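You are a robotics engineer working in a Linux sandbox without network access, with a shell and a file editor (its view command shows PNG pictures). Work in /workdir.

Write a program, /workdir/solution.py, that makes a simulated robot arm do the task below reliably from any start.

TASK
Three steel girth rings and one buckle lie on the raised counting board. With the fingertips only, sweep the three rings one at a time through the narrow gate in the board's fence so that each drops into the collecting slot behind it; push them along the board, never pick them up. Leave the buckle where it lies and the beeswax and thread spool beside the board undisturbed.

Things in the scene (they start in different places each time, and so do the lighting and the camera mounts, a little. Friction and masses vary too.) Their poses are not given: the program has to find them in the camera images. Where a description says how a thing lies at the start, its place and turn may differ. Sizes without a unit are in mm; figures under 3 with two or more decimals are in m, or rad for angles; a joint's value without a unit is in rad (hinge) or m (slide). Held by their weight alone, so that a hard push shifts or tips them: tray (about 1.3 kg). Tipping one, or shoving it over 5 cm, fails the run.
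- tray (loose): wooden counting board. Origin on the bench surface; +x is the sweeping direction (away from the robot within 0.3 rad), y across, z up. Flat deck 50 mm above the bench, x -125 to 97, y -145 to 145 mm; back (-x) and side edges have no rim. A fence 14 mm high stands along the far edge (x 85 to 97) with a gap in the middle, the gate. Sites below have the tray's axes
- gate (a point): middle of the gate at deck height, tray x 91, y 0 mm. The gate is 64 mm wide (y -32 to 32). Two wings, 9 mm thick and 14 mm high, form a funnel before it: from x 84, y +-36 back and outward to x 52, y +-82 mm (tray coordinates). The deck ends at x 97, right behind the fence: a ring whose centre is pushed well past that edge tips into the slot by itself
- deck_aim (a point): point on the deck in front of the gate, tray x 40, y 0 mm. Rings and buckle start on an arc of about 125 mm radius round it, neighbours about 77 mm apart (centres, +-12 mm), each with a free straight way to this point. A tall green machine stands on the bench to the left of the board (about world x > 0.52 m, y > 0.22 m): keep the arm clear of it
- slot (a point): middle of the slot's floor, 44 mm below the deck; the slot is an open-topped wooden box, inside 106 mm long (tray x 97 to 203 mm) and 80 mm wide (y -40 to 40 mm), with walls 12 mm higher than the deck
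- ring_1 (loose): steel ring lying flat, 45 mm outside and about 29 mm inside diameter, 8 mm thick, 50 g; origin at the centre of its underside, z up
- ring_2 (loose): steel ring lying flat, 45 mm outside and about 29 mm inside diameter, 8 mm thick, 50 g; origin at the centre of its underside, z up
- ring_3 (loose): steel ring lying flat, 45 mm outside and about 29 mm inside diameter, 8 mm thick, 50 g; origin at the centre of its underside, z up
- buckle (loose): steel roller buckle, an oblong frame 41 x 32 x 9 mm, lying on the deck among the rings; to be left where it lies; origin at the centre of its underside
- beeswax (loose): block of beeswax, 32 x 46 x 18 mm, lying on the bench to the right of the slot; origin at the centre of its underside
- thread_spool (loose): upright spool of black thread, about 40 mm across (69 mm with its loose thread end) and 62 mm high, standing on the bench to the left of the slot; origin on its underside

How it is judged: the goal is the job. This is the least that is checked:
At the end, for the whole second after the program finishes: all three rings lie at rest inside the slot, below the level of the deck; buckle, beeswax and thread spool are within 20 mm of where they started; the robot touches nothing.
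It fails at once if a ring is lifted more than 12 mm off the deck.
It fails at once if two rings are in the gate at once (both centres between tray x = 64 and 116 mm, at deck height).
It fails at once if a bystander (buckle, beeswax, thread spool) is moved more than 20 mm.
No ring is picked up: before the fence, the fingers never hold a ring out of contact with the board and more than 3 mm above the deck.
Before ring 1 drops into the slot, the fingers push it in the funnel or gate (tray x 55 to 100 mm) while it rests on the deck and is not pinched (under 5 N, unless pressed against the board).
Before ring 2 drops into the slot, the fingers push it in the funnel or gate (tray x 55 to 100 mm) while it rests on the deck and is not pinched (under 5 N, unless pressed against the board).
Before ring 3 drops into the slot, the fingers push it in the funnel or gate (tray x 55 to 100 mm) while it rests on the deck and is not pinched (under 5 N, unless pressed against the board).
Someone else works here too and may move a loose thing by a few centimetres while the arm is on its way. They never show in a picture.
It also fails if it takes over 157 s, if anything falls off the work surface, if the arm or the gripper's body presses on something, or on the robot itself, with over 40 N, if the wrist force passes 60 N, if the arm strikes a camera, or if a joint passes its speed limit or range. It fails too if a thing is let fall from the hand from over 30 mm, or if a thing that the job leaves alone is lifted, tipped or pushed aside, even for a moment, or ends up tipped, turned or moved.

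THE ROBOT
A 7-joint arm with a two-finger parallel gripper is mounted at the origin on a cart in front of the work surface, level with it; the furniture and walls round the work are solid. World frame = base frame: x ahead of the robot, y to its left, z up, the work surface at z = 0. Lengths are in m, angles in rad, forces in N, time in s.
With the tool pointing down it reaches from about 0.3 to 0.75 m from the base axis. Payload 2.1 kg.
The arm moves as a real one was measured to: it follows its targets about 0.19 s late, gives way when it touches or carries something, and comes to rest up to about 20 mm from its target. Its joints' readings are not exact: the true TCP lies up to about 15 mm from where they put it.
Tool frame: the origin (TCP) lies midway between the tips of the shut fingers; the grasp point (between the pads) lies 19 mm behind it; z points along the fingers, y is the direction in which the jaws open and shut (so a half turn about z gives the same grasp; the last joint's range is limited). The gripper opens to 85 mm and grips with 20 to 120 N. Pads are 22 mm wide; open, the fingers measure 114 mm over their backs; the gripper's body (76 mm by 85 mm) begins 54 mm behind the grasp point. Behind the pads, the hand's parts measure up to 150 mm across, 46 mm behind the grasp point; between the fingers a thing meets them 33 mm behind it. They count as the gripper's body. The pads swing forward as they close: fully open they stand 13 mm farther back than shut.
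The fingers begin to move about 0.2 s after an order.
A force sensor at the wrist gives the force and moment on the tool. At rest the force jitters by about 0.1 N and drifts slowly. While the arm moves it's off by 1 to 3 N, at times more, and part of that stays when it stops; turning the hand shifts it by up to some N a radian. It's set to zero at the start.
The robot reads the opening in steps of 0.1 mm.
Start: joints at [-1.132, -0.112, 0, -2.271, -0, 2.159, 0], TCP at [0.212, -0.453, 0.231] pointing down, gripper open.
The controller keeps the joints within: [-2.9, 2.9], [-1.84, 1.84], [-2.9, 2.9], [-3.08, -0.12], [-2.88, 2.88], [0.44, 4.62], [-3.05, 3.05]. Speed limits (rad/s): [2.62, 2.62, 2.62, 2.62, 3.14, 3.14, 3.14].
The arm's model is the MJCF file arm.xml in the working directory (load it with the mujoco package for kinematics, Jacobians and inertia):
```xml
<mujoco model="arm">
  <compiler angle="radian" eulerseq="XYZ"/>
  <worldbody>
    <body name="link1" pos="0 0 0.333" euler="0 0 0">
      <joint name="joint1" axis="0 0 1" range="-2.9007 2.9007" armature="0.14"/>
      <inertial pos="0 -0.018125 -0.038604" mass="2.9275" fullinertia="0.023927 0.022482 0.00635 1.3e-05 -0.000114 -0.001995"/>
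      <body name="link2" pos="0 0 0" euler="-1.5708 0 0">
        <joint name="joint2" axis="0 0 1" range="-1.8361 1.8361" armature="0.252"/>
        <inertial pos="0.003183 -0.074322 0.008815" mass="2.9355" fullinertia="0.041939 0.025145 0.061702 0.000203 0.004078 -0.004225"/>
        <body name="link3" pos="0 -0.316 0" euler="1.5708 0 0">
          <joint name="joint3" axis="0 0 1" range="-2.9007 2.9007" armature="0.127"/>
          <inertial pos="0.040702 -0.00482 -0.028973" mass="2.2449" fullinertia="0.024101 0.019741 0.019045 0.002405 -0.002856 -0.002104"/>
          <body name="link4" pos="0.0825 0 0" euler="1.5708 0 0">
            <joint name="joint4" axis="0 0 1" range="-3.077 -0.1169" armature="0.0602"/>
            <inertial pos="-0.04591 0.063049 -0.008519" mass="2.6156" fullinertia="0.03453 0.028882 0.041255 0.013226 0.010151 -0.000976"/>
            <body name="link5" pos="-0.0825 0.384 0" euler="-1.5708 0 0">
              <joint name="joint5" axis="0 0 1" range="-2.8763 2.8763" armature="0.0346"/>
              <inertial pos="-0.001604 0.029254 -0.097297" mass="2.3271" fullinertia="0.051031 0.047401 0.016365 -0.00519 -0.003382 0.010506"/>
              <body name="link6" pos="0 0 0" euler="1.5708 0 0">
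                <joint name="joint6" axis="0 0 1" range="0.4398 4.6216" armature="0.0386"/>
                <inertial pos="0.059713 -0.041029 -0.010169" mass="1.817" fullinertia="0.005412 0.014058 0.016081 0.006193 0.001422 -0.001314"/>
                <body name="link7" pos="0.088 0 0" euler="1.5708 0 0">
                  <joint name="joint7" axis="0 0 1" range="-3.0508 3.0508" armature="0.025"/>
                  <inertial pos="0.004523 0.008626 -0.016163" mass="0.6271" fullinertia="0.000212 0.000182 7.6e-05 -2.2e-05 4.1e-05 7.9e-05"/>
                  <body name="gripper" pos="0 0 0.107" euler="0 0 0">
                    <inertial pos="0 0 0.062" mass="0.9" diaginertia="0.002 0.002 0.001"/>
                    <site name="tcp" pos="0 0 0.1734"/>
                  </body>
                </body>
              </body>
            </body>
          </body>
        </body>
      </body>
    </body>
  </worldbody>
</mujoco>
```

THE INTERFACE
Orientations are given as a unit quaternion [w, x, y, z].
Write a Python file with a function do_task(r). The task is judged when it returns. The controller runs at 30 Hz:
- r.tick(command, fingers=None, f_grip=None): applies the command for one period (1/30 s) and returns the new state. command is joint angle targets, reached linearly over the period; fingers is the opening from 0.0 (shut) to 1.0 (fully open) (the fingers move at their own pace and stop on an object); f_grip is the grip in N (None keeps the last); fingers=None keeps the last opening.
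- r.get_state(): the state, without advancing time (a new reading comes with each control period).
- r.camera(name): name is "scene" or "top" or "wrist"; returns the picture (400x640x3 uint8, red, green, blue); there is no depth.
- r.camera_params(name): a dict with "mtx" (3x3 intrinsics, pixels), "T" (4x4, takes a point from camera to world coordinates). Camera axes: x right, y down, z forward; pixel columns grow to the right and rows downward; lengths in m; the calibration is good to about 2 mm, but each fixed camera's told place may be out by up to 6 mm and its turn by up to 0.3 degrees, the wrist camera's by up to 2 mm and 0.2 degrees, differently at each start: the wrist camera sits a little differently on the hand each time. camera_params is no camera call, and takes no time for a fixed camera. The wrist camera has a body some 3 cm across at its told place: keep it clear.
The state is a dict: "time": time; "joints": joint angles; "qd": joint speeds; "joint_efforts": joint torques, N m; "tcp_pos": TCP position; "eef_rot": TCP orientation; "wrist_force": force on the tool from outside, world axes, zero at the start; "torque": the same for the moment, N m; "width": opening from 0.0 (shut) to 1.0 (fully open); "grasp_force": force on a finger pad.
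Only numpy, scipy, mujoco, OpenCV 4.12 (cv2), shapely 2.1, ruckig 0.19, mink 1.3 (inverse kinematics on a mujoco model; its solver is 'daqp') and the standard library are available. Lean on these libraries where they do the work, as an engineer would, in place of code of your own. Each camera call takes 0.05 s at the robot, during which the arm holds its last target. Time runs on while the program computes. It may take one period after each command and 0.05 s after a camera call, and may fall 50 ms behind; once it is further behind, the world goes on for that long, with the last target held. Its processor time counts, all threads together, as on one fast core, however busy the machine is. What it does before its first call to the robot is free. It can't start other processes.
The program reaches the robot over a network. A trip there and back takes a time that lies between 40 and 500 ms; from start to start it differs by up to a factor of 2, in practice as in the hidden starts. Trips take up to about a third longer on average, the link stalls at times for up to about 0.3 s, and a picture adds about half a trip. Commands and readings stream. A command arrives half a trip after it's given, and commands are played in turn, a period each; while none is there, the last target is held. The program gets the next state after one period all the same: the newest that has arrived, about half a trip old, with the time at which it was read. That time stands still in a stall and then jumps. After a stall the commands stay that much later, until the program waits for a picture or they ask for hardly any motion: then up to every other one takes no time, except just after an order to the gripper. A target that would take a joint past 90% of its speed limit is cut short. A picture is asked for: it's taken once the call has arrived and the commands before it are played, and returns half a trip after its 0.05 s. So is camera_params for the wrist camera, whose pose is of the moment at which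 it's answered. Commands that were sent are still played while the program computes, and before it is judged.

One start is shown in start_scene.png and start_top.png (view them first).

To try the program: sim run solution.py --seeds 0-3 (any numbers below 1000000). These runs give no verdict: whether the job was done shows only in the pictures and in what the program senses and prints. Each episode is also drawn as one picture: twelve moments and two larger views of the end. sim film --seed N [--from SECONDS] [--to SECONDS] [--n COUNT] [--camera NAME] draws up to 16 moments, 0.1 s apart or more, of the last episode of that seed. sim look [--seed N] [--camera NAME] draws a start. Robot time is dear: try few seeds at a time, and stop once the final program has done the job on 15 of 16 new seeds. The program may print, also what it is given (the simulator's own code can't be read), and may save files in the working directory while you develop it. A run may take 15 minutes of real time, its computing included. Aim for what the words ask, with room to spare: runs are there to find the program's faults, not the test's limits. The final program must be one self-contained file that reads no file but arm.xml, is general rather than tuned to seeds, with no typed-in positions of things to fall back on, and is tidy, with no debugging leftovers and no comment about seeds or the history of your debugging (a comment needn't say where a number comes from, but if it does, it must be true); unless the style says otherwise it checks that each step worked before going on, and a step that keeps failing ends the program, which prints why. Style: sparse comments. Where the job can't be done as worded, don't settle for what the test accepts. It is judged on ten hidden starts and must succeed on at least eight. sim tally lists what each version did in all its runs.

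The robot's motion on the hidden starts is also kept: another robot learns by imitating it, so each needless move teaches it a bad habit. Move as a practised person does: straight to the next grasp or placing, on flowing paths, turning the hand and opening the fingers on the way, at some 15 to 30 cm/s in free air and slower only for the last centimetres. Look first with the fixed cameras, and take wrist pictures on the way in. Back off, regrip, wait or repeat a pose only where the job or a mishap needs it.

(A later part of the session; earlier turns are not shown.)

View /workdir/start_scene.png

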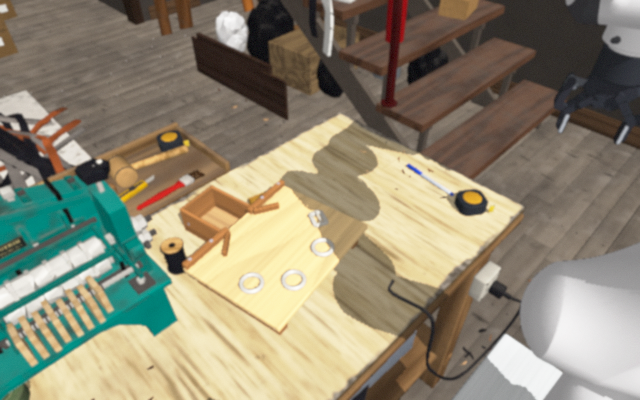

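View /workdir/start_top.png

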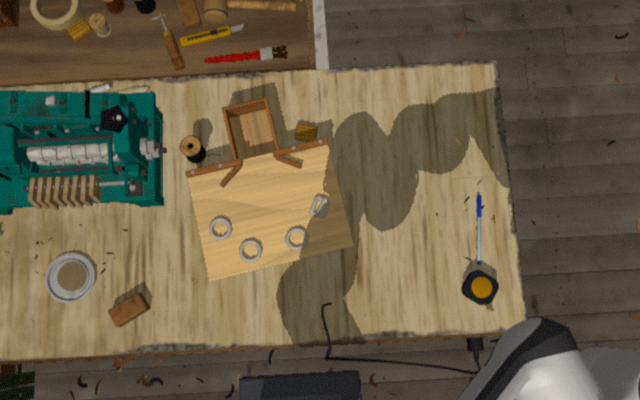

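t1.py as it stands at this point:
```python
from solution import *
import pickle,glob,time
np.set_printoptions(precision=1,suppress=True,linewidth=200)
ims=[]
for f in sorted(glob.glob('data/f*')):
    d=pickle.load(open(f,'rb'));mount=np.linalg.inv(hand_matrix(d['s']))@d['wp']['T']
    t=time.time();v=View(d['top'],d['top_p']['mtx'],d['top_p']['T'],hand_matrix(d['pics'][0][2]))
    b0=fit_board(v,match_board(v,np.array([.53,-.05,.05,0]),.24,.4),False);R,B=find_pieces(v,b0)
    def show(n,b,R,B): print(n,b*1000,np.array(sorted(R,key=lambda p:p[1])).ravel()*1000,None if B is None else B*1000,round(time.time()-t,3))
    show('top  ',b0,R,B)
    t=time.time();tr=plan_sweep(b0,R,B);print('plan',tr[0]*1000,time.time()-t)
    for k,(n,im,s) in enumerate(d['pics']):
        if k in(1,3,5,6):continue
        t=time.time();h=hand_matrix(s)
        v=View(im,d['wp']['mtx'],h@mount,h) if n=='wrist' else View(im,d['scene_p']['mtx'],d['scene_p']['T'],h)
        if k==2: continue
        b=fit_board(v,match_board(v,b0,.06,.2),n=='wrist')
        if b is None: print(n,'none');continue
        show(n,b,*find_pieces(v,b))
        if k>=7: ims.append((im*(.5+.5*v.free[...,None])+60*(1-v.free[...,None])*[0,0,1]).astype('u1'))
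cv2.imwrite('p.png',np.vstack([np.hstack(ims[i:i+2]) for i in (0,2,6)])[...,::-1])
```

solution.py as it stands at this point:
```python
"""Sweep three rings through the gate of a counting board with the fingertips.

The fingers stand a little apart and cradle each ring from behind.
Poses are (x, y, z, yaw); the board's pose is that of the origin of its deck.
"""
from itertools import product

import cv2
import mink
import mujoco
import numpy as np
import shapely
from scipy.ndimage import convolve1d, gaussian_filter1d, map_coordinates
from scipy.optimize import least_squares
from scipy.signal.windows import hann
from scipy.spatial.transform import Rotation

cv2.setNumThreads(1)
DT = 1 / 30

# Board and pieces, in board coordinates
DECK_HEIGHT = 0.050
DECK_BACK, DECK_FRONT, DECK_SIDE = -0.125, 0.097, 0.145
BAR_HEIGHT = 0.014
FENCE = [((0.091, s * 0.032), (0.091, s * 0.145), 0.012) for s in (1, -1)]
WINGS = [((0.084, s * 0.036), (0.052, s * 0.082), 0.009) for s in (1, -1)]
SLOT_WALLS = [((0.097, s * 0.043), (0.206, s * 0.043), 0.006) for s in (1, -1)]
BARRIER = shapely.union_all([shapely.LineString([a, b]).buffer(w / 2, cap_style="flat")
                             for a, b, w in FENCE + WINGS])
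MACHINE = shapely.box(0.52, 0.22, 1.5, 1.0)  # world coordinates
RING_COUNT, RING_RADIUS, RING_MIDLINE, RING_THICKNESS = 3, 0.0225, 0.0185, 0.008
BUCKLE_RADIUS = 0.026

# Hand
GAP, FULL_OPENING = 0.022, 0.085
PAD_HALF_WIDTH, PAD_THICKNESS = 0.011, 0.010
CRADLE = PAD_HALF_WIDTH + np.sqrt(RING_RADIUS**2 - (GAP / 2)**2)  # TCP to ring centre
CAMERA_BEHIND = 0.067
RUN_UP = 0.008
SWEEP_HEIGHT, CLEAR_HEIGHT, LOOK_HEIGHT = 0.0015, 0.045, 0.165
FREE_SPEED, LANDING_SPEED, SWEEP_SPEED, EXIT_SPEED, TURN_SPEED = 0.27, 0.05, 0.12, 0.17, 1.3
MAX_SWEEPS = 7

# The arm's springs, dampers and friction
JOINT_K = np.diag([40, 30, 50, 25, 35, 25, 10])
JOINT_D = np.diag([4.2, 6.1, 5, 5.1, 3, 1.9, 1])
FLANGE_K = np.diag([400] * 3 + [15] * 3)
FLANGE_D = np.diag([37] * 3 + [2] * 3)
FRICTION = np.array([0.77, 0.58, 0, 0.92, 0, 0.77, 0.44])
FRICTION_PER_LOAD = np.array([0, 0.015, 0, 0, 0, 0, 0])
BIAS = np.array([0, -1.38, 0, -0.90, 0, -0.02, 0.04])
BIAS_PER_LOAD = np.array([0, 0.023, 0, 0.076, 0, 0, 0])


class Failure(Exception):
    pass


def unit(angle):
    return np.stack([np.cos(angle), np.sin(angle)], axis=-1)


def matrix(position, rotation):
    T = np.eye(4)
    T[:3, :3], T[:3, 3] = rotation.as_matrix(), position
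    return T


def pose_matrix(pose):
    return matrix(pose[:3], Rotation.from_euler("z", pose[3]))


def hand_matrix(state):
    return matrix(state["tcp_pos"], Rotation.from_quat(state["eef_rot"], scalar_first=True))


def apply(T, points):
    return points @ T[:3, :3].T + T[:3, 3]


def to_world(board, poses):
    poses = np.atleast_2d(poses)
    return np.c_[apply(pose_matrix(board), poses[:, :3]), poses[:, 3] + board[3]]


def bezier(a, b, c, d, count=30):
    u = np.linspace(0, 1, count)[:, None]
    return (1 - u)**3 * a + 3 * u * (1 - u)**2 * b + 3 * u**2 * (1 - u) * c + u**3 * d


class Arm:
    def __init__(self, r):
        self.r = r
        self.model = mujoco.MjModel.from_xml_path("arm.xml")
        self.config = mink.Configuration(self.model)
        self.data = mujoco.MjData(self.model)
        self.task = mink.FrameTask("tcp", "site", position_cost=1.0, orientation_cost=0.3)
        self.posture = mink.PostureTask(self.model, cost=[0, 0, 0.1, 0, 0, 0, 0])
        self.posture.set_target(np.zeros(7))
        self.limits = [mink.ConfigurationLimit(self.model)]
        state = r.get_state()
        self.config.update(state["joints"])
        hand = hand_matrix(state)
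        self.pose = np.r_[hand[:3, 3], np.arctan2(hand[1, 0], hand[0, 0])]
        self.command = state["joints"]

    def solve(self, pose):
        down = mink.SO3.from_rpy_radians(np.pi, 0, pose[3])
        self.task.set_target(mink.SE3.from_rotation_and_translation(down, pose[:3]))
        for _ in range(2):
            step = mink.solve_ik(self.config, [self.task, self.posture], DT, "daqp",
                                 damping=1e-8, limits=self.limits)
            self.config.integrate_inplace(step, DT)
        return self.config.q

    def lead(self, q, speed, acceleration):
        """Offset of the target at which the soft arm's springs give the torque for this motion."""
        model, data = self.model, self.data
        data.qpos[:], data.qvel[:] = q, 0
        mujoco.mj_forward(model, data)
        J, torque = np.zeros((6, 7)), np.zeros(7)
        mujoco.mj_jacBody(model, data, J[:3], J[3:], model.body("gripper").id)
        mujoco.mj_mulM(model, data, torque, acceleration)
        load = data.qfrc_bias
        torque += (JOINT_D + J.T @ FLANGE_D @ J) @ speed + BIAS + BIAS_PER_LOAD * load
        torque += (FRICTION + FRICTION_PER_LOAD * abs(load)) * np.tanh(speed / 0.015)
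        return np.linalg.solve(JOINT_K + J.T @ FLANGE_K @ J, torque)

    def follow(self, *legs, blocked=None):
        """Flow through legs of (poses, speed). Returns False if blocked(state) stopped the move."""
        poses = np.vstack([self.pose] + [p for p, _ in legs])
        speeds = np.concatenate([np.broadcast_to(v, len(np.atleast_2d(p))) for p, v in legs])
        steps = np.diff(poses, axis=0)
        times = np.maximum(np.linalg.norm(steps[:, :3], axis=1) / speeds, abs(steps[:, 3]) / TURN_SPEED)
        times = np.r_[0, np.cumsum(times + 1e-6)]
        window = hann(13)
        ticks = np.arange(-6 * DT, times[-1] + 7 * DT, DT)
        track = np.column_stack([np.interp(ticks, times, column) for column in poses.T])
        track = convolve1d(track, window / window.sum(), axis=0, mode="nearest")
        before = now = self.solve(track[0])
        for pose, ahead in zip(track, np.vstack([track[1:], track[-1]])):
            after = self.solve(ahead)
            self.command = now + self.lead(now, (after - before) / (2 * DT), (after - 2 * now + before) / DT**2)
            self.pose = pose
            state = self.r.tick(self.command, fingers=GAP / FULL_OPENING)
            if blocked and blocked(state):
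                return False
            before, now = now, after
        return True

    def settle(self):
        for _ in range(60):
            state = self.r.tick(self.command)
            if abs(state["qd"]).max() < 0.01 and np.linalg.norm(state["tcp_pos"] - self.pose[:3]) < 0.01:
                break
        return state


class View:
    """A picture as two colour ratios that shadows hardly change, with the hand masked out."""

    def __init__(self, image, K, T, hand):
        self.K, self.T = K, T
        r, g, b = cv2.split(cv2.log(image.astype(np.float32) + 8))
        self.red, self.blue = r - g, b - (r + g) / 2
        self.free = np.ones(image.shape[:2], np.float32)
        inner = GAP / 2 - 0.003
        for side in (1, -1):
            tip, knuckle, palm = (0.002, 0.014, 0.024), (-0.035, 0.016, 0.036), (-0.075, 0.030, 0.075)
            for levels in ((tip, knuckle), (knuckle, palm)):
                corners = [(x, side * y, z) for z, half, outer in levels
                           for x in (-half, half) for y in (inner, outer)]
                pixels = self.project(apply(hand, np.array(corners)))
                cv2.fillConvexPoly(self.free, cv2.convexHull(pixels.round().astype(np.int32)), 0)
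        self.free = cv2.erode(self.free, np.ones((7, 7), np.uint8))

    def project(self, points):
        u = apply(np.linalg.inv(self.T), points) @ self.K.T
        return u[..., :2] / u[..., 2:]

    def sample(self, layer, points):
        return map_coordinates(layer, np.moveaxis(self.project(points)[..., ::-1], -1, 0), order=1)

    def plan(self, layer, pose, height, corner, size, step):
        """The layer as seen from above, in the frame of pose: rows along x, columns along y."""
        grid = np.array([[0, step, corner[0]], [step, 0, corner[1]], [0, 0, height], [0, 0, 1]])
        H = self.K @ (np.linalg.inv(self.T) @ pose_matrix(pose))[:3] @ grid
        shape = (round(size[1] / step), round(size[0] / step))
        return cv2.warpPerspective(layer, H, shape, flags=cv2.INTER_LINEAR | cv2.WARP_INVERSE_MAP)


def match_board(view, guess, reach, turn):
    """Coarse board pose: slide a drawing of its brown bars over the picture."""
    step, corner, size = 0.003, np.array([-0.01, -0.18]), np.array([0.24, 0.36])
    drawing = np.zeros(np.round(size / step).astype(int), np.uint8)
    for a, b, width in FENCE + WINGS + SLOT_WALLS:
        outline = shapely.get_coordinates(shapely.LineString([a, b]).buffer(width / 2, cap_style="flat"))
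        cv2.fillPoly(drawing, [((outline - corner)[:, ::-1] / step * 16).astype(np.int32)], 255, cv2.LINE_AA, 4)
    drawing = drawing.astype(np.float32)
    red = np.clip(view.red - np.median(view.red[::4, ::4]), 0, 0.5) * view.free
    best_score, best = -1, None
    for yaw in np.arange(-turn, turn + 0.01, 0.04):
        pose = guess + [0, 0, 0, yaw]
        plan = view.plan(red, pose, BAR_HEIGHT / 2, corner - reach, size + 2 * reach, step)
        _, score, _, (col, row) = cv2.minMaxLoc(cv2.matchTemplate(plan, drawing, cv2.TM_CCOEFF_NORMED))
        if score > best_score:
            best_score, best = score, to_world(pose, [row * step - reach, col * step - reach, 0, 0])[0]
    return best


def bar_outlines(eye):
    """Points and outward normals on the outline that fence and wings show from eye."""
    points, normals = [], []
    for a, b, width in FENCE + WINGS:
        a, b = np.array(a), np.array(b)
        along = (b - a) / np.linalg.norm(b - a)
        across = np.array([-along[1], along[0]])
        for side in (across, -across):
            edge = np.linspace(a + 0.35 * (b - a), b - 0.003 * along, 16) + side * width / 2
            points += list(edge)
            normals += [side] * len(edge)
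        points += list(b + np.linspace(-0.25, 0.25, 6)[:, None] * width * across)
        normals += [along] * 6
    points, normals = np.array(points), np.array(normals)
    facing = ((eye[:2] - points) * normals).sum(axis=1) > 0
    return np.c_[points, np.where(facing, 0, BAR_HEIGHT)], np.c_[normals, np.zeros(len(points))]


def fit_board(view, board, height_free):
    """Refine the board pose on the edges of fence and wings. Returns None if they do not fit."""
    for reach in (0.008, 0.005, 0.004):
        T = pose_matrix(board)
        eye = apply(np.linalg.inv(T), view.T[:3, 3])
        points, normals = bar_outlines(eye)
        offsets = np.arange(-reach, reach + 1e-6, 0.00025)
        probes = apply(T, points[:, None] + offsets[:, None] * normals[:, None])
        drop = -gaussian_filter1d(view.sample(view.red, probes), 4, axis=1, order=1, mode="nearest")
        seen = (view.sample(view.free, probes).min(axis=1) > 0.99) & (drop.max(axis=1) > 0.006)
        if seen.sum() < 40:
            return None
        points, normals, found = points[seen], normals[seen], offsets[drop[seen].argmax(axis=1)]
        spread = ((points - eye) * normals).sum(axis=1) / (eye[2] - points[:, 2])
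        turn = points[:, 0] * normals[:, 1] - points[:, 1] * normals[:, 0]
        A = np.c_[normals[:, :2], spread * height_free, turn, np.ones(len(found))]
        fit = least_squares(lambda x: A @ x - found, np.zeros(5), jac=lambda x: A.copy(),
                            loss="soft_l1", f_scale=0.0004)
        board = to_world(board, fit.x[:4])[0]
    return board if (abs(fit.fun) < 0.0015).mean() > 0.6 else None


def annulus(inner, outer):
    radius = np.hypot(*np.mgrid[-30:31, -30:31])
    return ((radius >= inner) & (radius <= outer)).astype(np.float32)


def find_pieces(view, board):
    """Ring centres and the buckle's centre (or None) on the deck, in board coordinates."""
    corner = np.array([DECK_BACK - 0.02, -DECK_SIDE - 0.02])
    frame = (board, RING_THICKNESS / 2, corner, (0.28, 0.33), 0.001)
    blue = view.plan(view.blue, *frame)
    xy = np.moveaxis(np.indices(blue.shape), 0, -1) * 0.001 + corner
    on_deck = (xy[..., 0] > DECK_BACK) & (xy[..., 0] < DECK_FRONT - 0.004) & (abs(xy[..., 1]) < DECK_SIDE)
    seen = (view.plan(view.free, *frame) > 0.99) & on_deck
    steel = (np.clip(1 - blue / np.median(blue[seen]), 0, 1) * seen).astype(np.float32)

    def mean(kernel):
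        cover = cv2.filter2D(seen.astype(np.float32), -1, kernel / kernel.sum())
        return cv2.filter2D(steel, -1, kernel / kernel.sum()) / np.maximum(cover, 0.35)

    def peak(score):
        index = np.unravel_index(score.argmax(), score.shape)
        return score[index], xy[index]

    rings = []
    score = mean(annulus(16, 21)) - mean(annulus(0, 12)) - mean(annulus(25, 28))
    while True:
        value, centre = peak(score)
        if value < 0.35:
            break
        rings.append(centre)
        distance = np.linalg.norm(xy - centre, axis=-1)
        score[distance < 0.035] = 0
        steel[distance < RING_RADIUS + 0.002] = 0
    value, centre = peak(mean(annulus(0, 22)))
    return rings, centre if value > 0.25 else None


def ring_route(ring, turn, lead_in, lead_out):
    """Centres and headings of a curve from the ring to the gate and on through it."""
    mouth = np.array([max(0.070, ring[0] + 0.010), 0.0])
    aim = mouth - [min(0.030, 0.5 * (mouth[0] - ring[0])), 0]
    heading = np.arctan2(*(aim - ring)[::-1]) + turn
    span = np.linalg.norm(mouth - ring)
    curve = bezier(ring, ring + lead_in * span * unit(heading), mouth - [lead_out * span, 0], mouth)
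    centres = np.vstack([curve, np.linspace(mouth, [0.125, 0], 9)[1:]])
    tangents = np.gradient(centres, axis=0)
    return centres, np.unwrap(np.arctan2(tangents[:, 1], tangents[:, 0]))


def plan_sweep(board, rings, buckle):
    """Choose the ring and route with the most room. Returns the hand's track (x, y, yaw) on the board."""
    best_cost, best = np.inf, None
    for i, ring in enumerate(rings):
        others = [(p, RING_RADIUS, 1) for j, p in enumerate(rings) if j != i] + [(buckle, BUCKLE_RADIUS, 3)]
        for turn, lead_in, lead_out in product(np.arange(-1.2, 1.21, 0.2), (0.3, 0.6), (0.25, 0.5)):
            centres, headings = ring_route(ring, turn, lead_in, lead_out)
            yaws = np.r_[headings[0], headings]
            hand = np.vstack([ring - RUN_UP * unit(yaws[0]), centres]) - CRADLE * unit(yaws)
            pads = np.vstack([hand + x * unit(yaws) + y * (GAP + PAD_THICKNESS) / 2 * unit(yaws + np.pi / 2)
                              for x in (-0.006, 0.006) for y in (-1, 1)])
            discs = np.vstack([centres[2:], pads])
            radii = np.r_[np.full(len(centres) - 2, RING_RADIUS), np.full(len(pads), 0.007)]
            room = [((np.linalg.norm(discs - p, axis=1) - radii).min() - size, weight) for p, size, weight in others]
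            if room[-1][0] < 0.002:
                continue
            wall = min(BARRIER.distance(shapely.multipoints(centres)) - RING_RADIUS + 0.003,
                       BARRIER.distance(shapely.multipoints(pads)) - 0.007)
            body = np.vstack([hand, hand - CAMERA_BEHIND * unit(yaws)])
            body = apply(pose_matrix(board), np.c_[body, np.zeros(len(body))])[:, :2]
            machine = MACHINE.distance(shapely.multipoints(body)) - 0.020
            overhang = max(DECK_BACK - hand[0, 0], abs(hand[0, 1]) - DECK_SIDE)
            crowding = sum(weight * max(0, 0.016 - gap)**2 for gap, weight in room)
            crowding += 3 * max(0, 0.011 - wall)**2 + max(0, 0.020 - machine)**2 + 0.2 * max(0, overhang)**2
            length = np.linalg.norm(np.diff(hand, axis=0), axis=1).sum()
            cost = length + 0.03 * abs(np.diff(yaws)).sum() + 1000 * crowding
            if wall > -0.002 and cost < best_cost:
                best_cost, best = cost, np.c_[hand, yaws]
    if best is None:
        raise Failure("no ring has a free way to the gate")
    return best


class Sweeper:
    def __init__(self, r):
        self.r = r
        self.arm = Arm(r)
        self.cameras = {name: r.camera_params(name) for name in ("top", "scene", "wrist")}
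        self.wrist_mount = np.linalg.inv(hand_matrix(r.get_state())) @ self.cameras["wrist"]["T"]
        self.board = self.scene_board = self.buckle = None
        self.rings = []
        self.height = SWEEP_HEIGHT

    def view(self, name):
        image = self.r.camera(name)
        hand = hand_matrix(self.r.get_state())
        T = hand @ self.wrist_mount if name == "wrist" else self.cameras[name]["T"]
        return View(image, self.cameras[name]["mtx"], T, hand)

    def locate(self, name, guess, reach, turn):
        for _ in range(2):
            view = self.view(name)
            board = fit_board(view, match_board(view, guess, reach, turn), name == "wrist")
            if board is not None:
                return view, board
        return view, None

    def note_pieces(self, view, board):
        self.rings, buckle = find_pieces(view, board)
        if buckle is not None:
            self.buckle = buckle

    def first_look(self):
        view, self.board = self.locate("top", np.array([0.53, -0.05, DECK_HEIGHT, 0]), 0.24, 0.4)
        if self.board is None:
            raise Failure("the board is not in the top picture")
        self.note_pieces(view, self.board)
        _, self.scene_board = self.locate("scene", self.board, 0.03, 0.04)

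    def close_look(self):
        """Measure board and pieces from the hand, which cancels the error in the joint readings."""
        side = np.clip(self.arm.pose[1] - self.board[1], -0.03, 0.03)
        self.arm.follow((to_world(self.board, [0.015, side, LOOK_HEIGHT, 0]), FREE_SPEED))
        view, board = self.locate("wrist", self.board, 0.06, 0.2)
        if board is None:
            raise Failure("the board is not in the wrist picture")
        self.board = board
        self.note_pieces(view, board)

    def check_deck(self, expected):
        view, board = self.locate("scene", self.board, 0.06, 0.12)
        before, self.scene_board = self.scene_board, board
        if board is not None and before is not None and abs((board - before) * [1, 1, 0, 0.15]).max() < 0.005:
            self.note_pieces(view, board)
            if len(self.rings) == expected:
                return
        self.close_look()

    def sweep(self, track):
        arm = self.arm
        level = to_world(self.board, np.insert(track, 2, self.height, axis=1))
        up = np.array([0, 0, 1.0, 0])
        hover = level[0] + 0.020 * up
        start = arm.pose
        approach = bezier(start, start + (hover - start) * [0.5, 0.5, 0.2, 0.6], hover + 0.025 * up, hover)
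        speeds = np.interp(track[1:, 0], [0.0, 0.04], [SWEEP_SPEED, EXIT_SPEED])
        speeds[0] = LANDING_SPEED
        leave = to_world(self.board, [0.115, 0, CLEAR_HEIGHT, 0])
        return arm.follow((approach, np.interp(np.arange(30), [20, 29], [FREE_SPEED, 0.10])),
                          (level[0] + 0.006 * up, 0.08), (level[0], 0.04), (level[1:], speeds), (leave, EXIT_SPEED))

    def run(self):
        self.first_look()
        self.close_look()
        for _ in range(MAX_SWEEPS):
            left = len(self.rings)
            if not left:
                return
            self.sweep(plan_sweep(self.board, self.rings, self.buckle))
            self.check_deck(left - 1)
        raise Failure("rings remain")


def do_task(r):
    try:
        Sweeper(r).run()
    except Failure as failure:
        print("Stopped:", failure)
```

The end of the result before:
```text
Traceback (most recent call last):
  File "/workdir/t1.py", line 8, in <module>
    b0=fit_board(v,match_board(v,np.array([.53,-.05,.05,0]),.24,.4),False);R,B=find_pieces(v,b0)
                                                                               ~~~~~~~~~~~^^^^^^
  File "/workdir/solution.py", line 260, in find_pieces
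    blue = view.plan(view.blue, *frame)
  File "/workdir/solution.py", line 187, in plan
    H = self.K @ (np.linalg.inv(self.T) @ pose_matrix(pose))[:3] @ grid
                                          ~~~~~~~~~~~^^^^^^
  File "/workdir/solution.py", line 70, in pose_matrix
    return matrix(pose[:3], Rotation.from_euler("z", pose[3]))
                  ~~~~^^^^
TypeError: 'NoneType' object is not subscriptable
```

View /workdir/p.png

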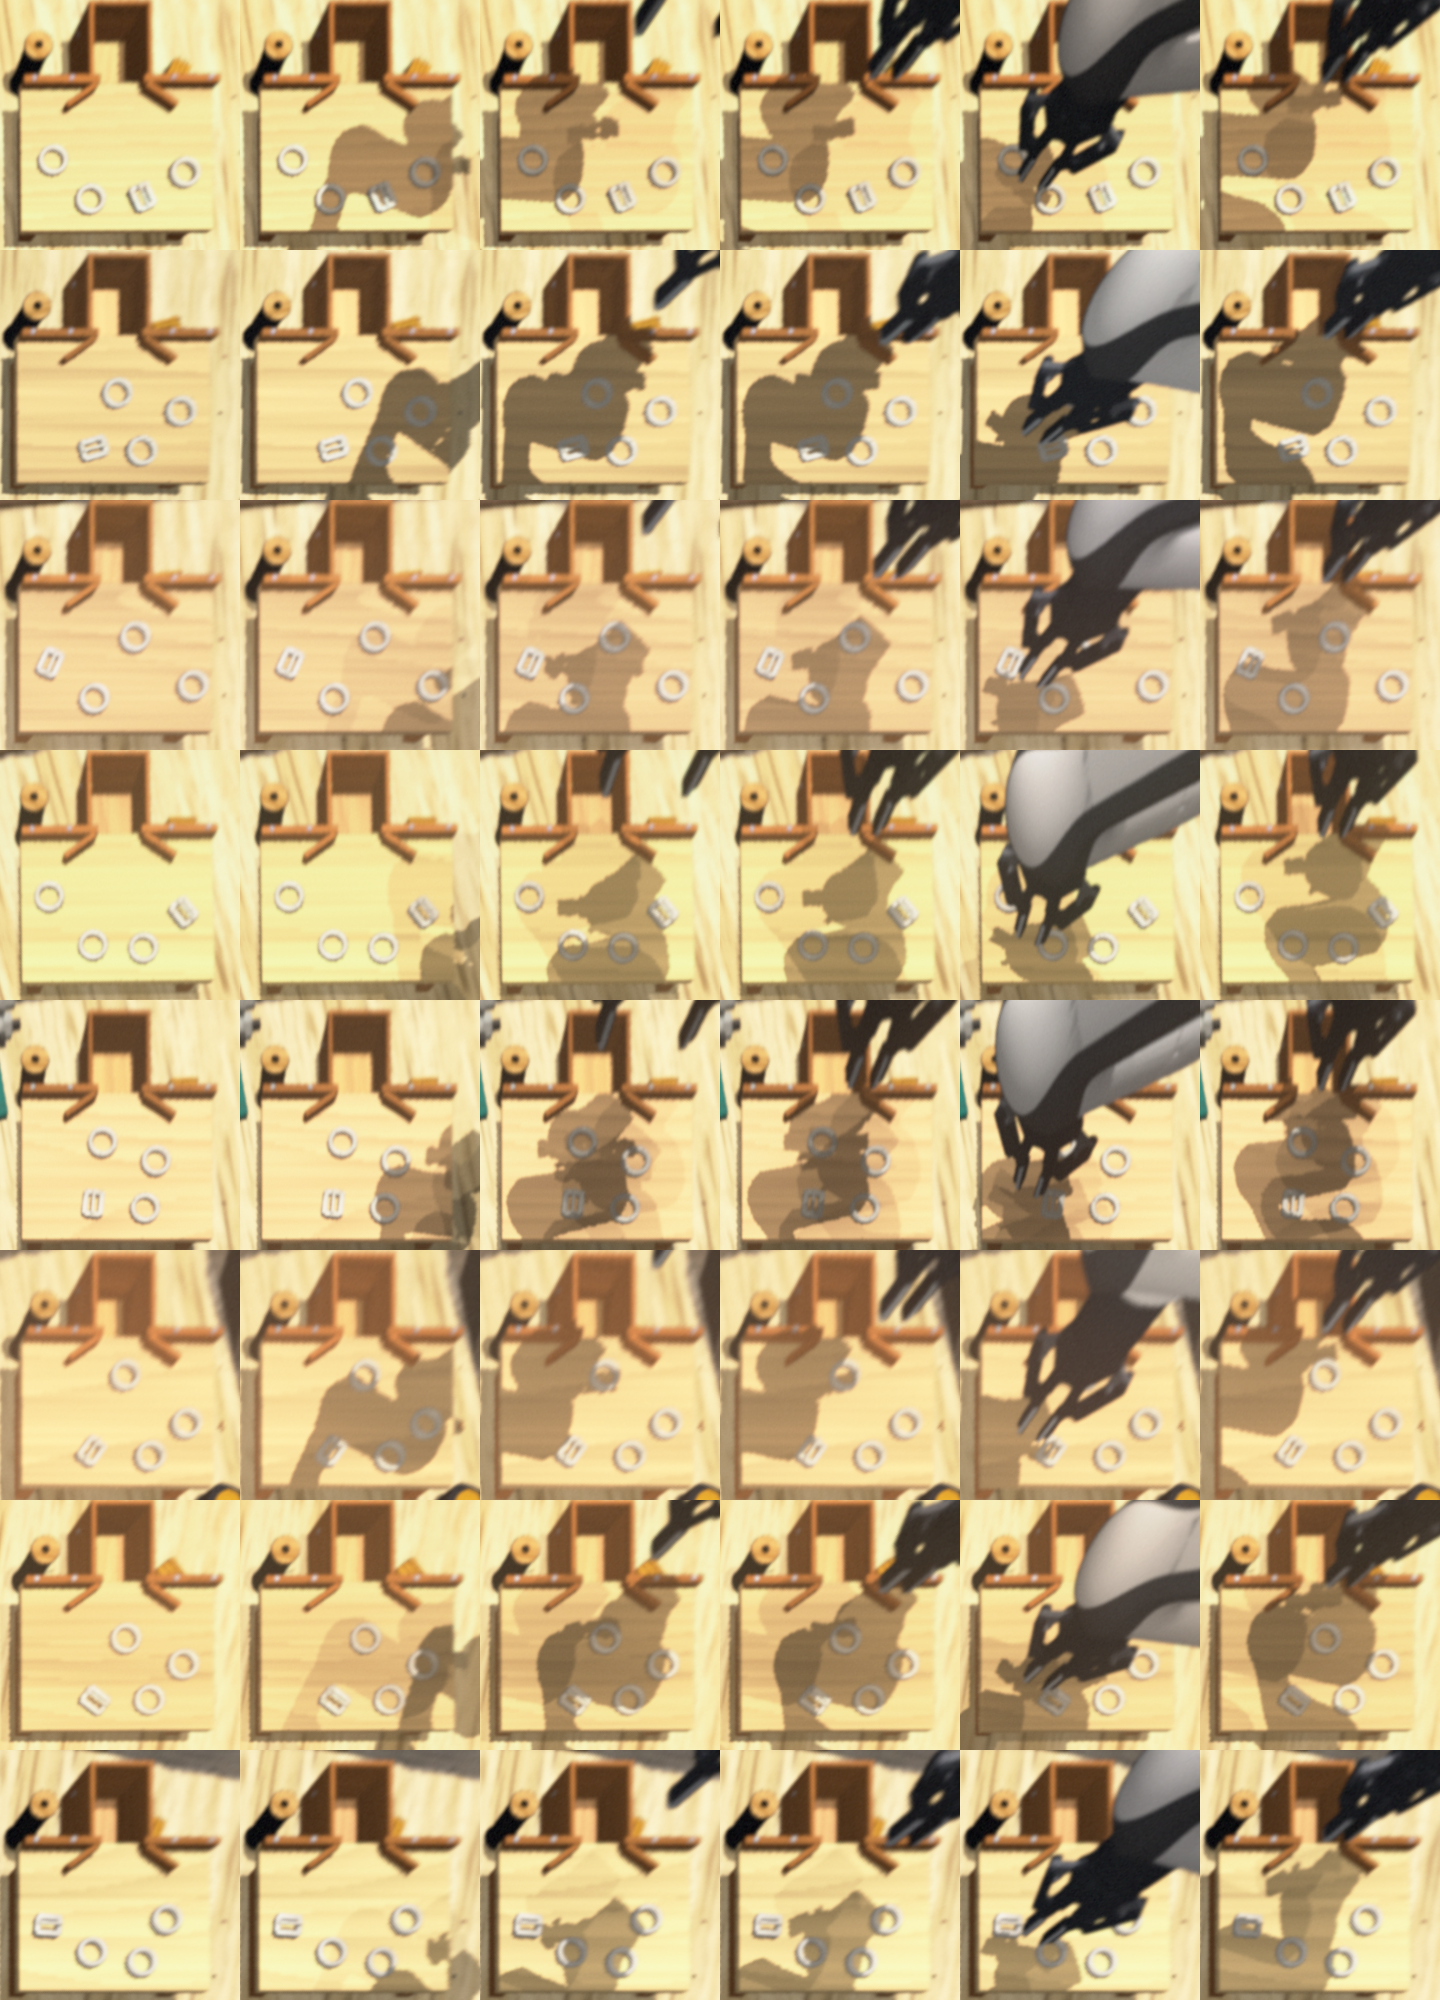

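```bash
cd /workdir; cat > t2.py <<'E'
from solution import *
import solution as S
import pickle,glob,time
np.set_printoptions(precision=1,suppress=True,linewidth=200)
ls=S.least_squares
def L(*a,**k):
    f=ls(*a,**k);print(len(f.fun),f.x*1000,f.nfev,f.status,np.percentile(abs(f.fun),[50,80])*1000);return f
S.least_squares=L
for f in sorted(glob.glob('data/f*'))[:3]:
    d=pickle.load(open(f,'rb'))
    v=View(d['top'],d['top_p']['mtx'],d['top_p']['T'],hand_matrix(d['pics'][0][2]))
    m=match_board(v,np.array([.53,-.05,.05,0]),.24,.4);print(m*1000,d['tr']*1000,v.free.mean());print(fit_board(v,m,False))
E
python t2.py
```

```text
[ 515.3  -96.6   50.  -120. ] [ 515.7  -94.5 -131.5] 0.98400784
151 [  1.2   1.9  39.2 -12.4  -1.6] 13 1 [0.2 0.6]
None
[ 496.8 -120.4   50.    40. ] [ 497.3 -123.1   51.8] 0.9854297
147 [  1.3  -2.7 -11.7  10.3  -1.6] 12 1 [0.4 0.8]
146 [ 2.4 -0.4 -5.8  0.1 -1.4] 11 1 [0.3 0.8]
146 [ 1.2 -0.2  1.4 -0.  -1.3] 14 1 [0.3 0.9]
[ 0.5 -0.1  0.   0.1]
[ 572.3 -122.6   50.   -80. ] [ 570.8 -123.7  -73.2] 0.98616797
150 [ -0.1  -1.4 -38.    5.3  -1.3] 12 1 [0.5 0.9]
None
```

```bash
cd /workdir; python - <<'E'
s=open('solution.py').read()
s=s.replace("""        A = np.c_[normals[:, :2], spread * height_free, turn, np.ones(len(found))]
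        fit = least_squares(lambda x: A @ x - found, np.zeros(5), jac=lambda x: A.copy(),
                            loss="soft_l1", f_scale=0.0004)
        board = to_world(board, fit.x[:4])[0]
""","""        # Unknowns: x, y, z, yaw and how much the blur thins the bars
        unknowns = [0, 1, 2, 3, 4] if height_free else [0, 1, 3, 4]
        A = np.c_[normals[:, :2], spread, turn, np.ones(len(found))][:, unknowns]
        fit = least_squares(lambda x: A @ x - found, np.zeros(len(unknowns)), jac=lambda x: A.copy(),
                            loss="soft_l1", f_scale=0.0004)
        change = np.zeros(5)
        change[unknowns] = fit.x
        board = to_world(board, change[:4])[0]
""")
open('solution.py','w').write(s)
E
python t1.py
```

View /workdir/p.png

```text
top   [ 516.8  -94.8   50.  -132.6] [-42. -98. -82.  43. -23.  99.] [-80. -33.] 0.113
plan [-118.4   55.9 -341. ] 0.10117292404174805
scene [ 524.6  -95.2   50.  -132. ] [-42. -99. -83.  42. -24.  99.] [-80. -35.] 0.08
wrist none
scene [ 524.5  -95.5   50.  -128.6] [-43. -98. -83.  43. -25. 100.] [-80. -35.] 0.075
wrist none
top   [ 498.2 -123.2   50.    49.7] [-21. -96. -80. -38.   6.  -1.] [-77.  34.] 0.1
plan [-29.6 -15.9 396.1] 0.10590457916259766
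scene [ 502.2 -119.2   50.    54.9] [-23. -95. -82. -37.   5.   0.] [-78.  36.] 0.075
wrist none
scene [ 501.4 -118.8   50.    47.2] [-21. -96. -81. -38.   5.   0.] [-77.  35.] 0.076
wrist none
top   [ 572.1 -124.    50.   -74.7] [ -61. -111.   11.  -24.  -80.   36.] [-28. 103.] 0.098
plan [-23.2 -42.  485. ] 0.10969972610473633
scene [ 578.7 -122.8   50.   -84.2] [ -61. -112.   11.  -25.  -81.   35.] [-29. 102.] 0.076
wrist none
scene [ 578.1 -122.1   50.   -85. ] [ -60. -113.   11.  -24.  -81.   35.] [-28. 102.] 0.077
wrist none
top   [ 531.8    0.9   50.  -256.8] [-79. -35. -74.  40.  -1. 104.] [-27. -95.] 0.1
plan [-110.4   52.9 -339.1] 0.1070711612701416
scene [ 538.2    0.1   50.  -251.3] [-80. -37. -74.  39.  -1. 103.] [-26. -98.] 0.078
wrist none
scene [ 538.2   -0.    50.  -251.8] [-80. -36. -76.  39.  -2. 103.] [-27. -98.] 0.076
wrist none
top   [ 530.    54.4   50.  -162.9] [-11. -56. -82. -40.  17.  24.] [-76.  39.] 0.098
plan [ -12.    49.5 -720.5] 0.1052854061126709
scene [ 520.1   56.7   50.  -168.7] [ -7. -57. -78. -41.  21.  23.] [-72.  37.] 0.075
wrist none
scene [ 520.1   56.9   50.  -170.7] [ -8. -56. -79. -40.  20.  24.] [-73.  37.] 0.075
wrist [511.1  18.7  45.9  41.1] [ -6. -30. -76.   3.  41.  48.] [-53.  83.] 0.076
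top   [ 536.6 -236.3   50.  -214.7] [-37. -98. -86. -44.  34.  -6.] [-80.  44.] 0.099
plan [ -4.3 -11.  129.9] 0.10696005821228027
scene [ 536.1 -236.3   50.  -218.8] [ -35. -100.  -85.  -47.   36.   -8.] [-78.  42.] 0.075
wrist none
scene [ 536.1 -236.5   50.  -217.7] [ -36. -100.  -85.  -46.   36.   -8.] [-78.  43.] 0.074
wrist none
top   [521.3 -36.4  50.  171.1] [-31. -93. -84. -43.   8.  -8.] [-85.  39.] 0.099
plan [-29.5 -17.1 238.7] 0.10627532005310059
scene [529.2 -36.4  50.  171.8] [-31. -95. -84. -44.   8.  -8.] [-85.  38.] 0.075
wrist none
scene [530.5 -37.1  50.  176.2] [-32. -93. -85. -42.   6.  -7.] [-87.  41.] 0.074
wrist none
top   [ 569.  -109.5   50.   163.4] [-21. -73. -85. -35. -70.  40.] [-31. 106.] 0.099
plan [ -45.8 -102.6  873.9] 0.11168551445007324
scene [ 559.4 -109.2   50.   162.1] [-22. -73. -85. -35. -71.  40.] [-31. 106.] 0.076
wrist none
scene [ 559.3 -109.    50.   161.8] [-71.  40.] [-31. 106.] 0.073
wrist [ 551.9 -130.9   60.6  157.9] [-19. -64. -84. -25. -71.  52.] [-31. 120.] 0.078
```

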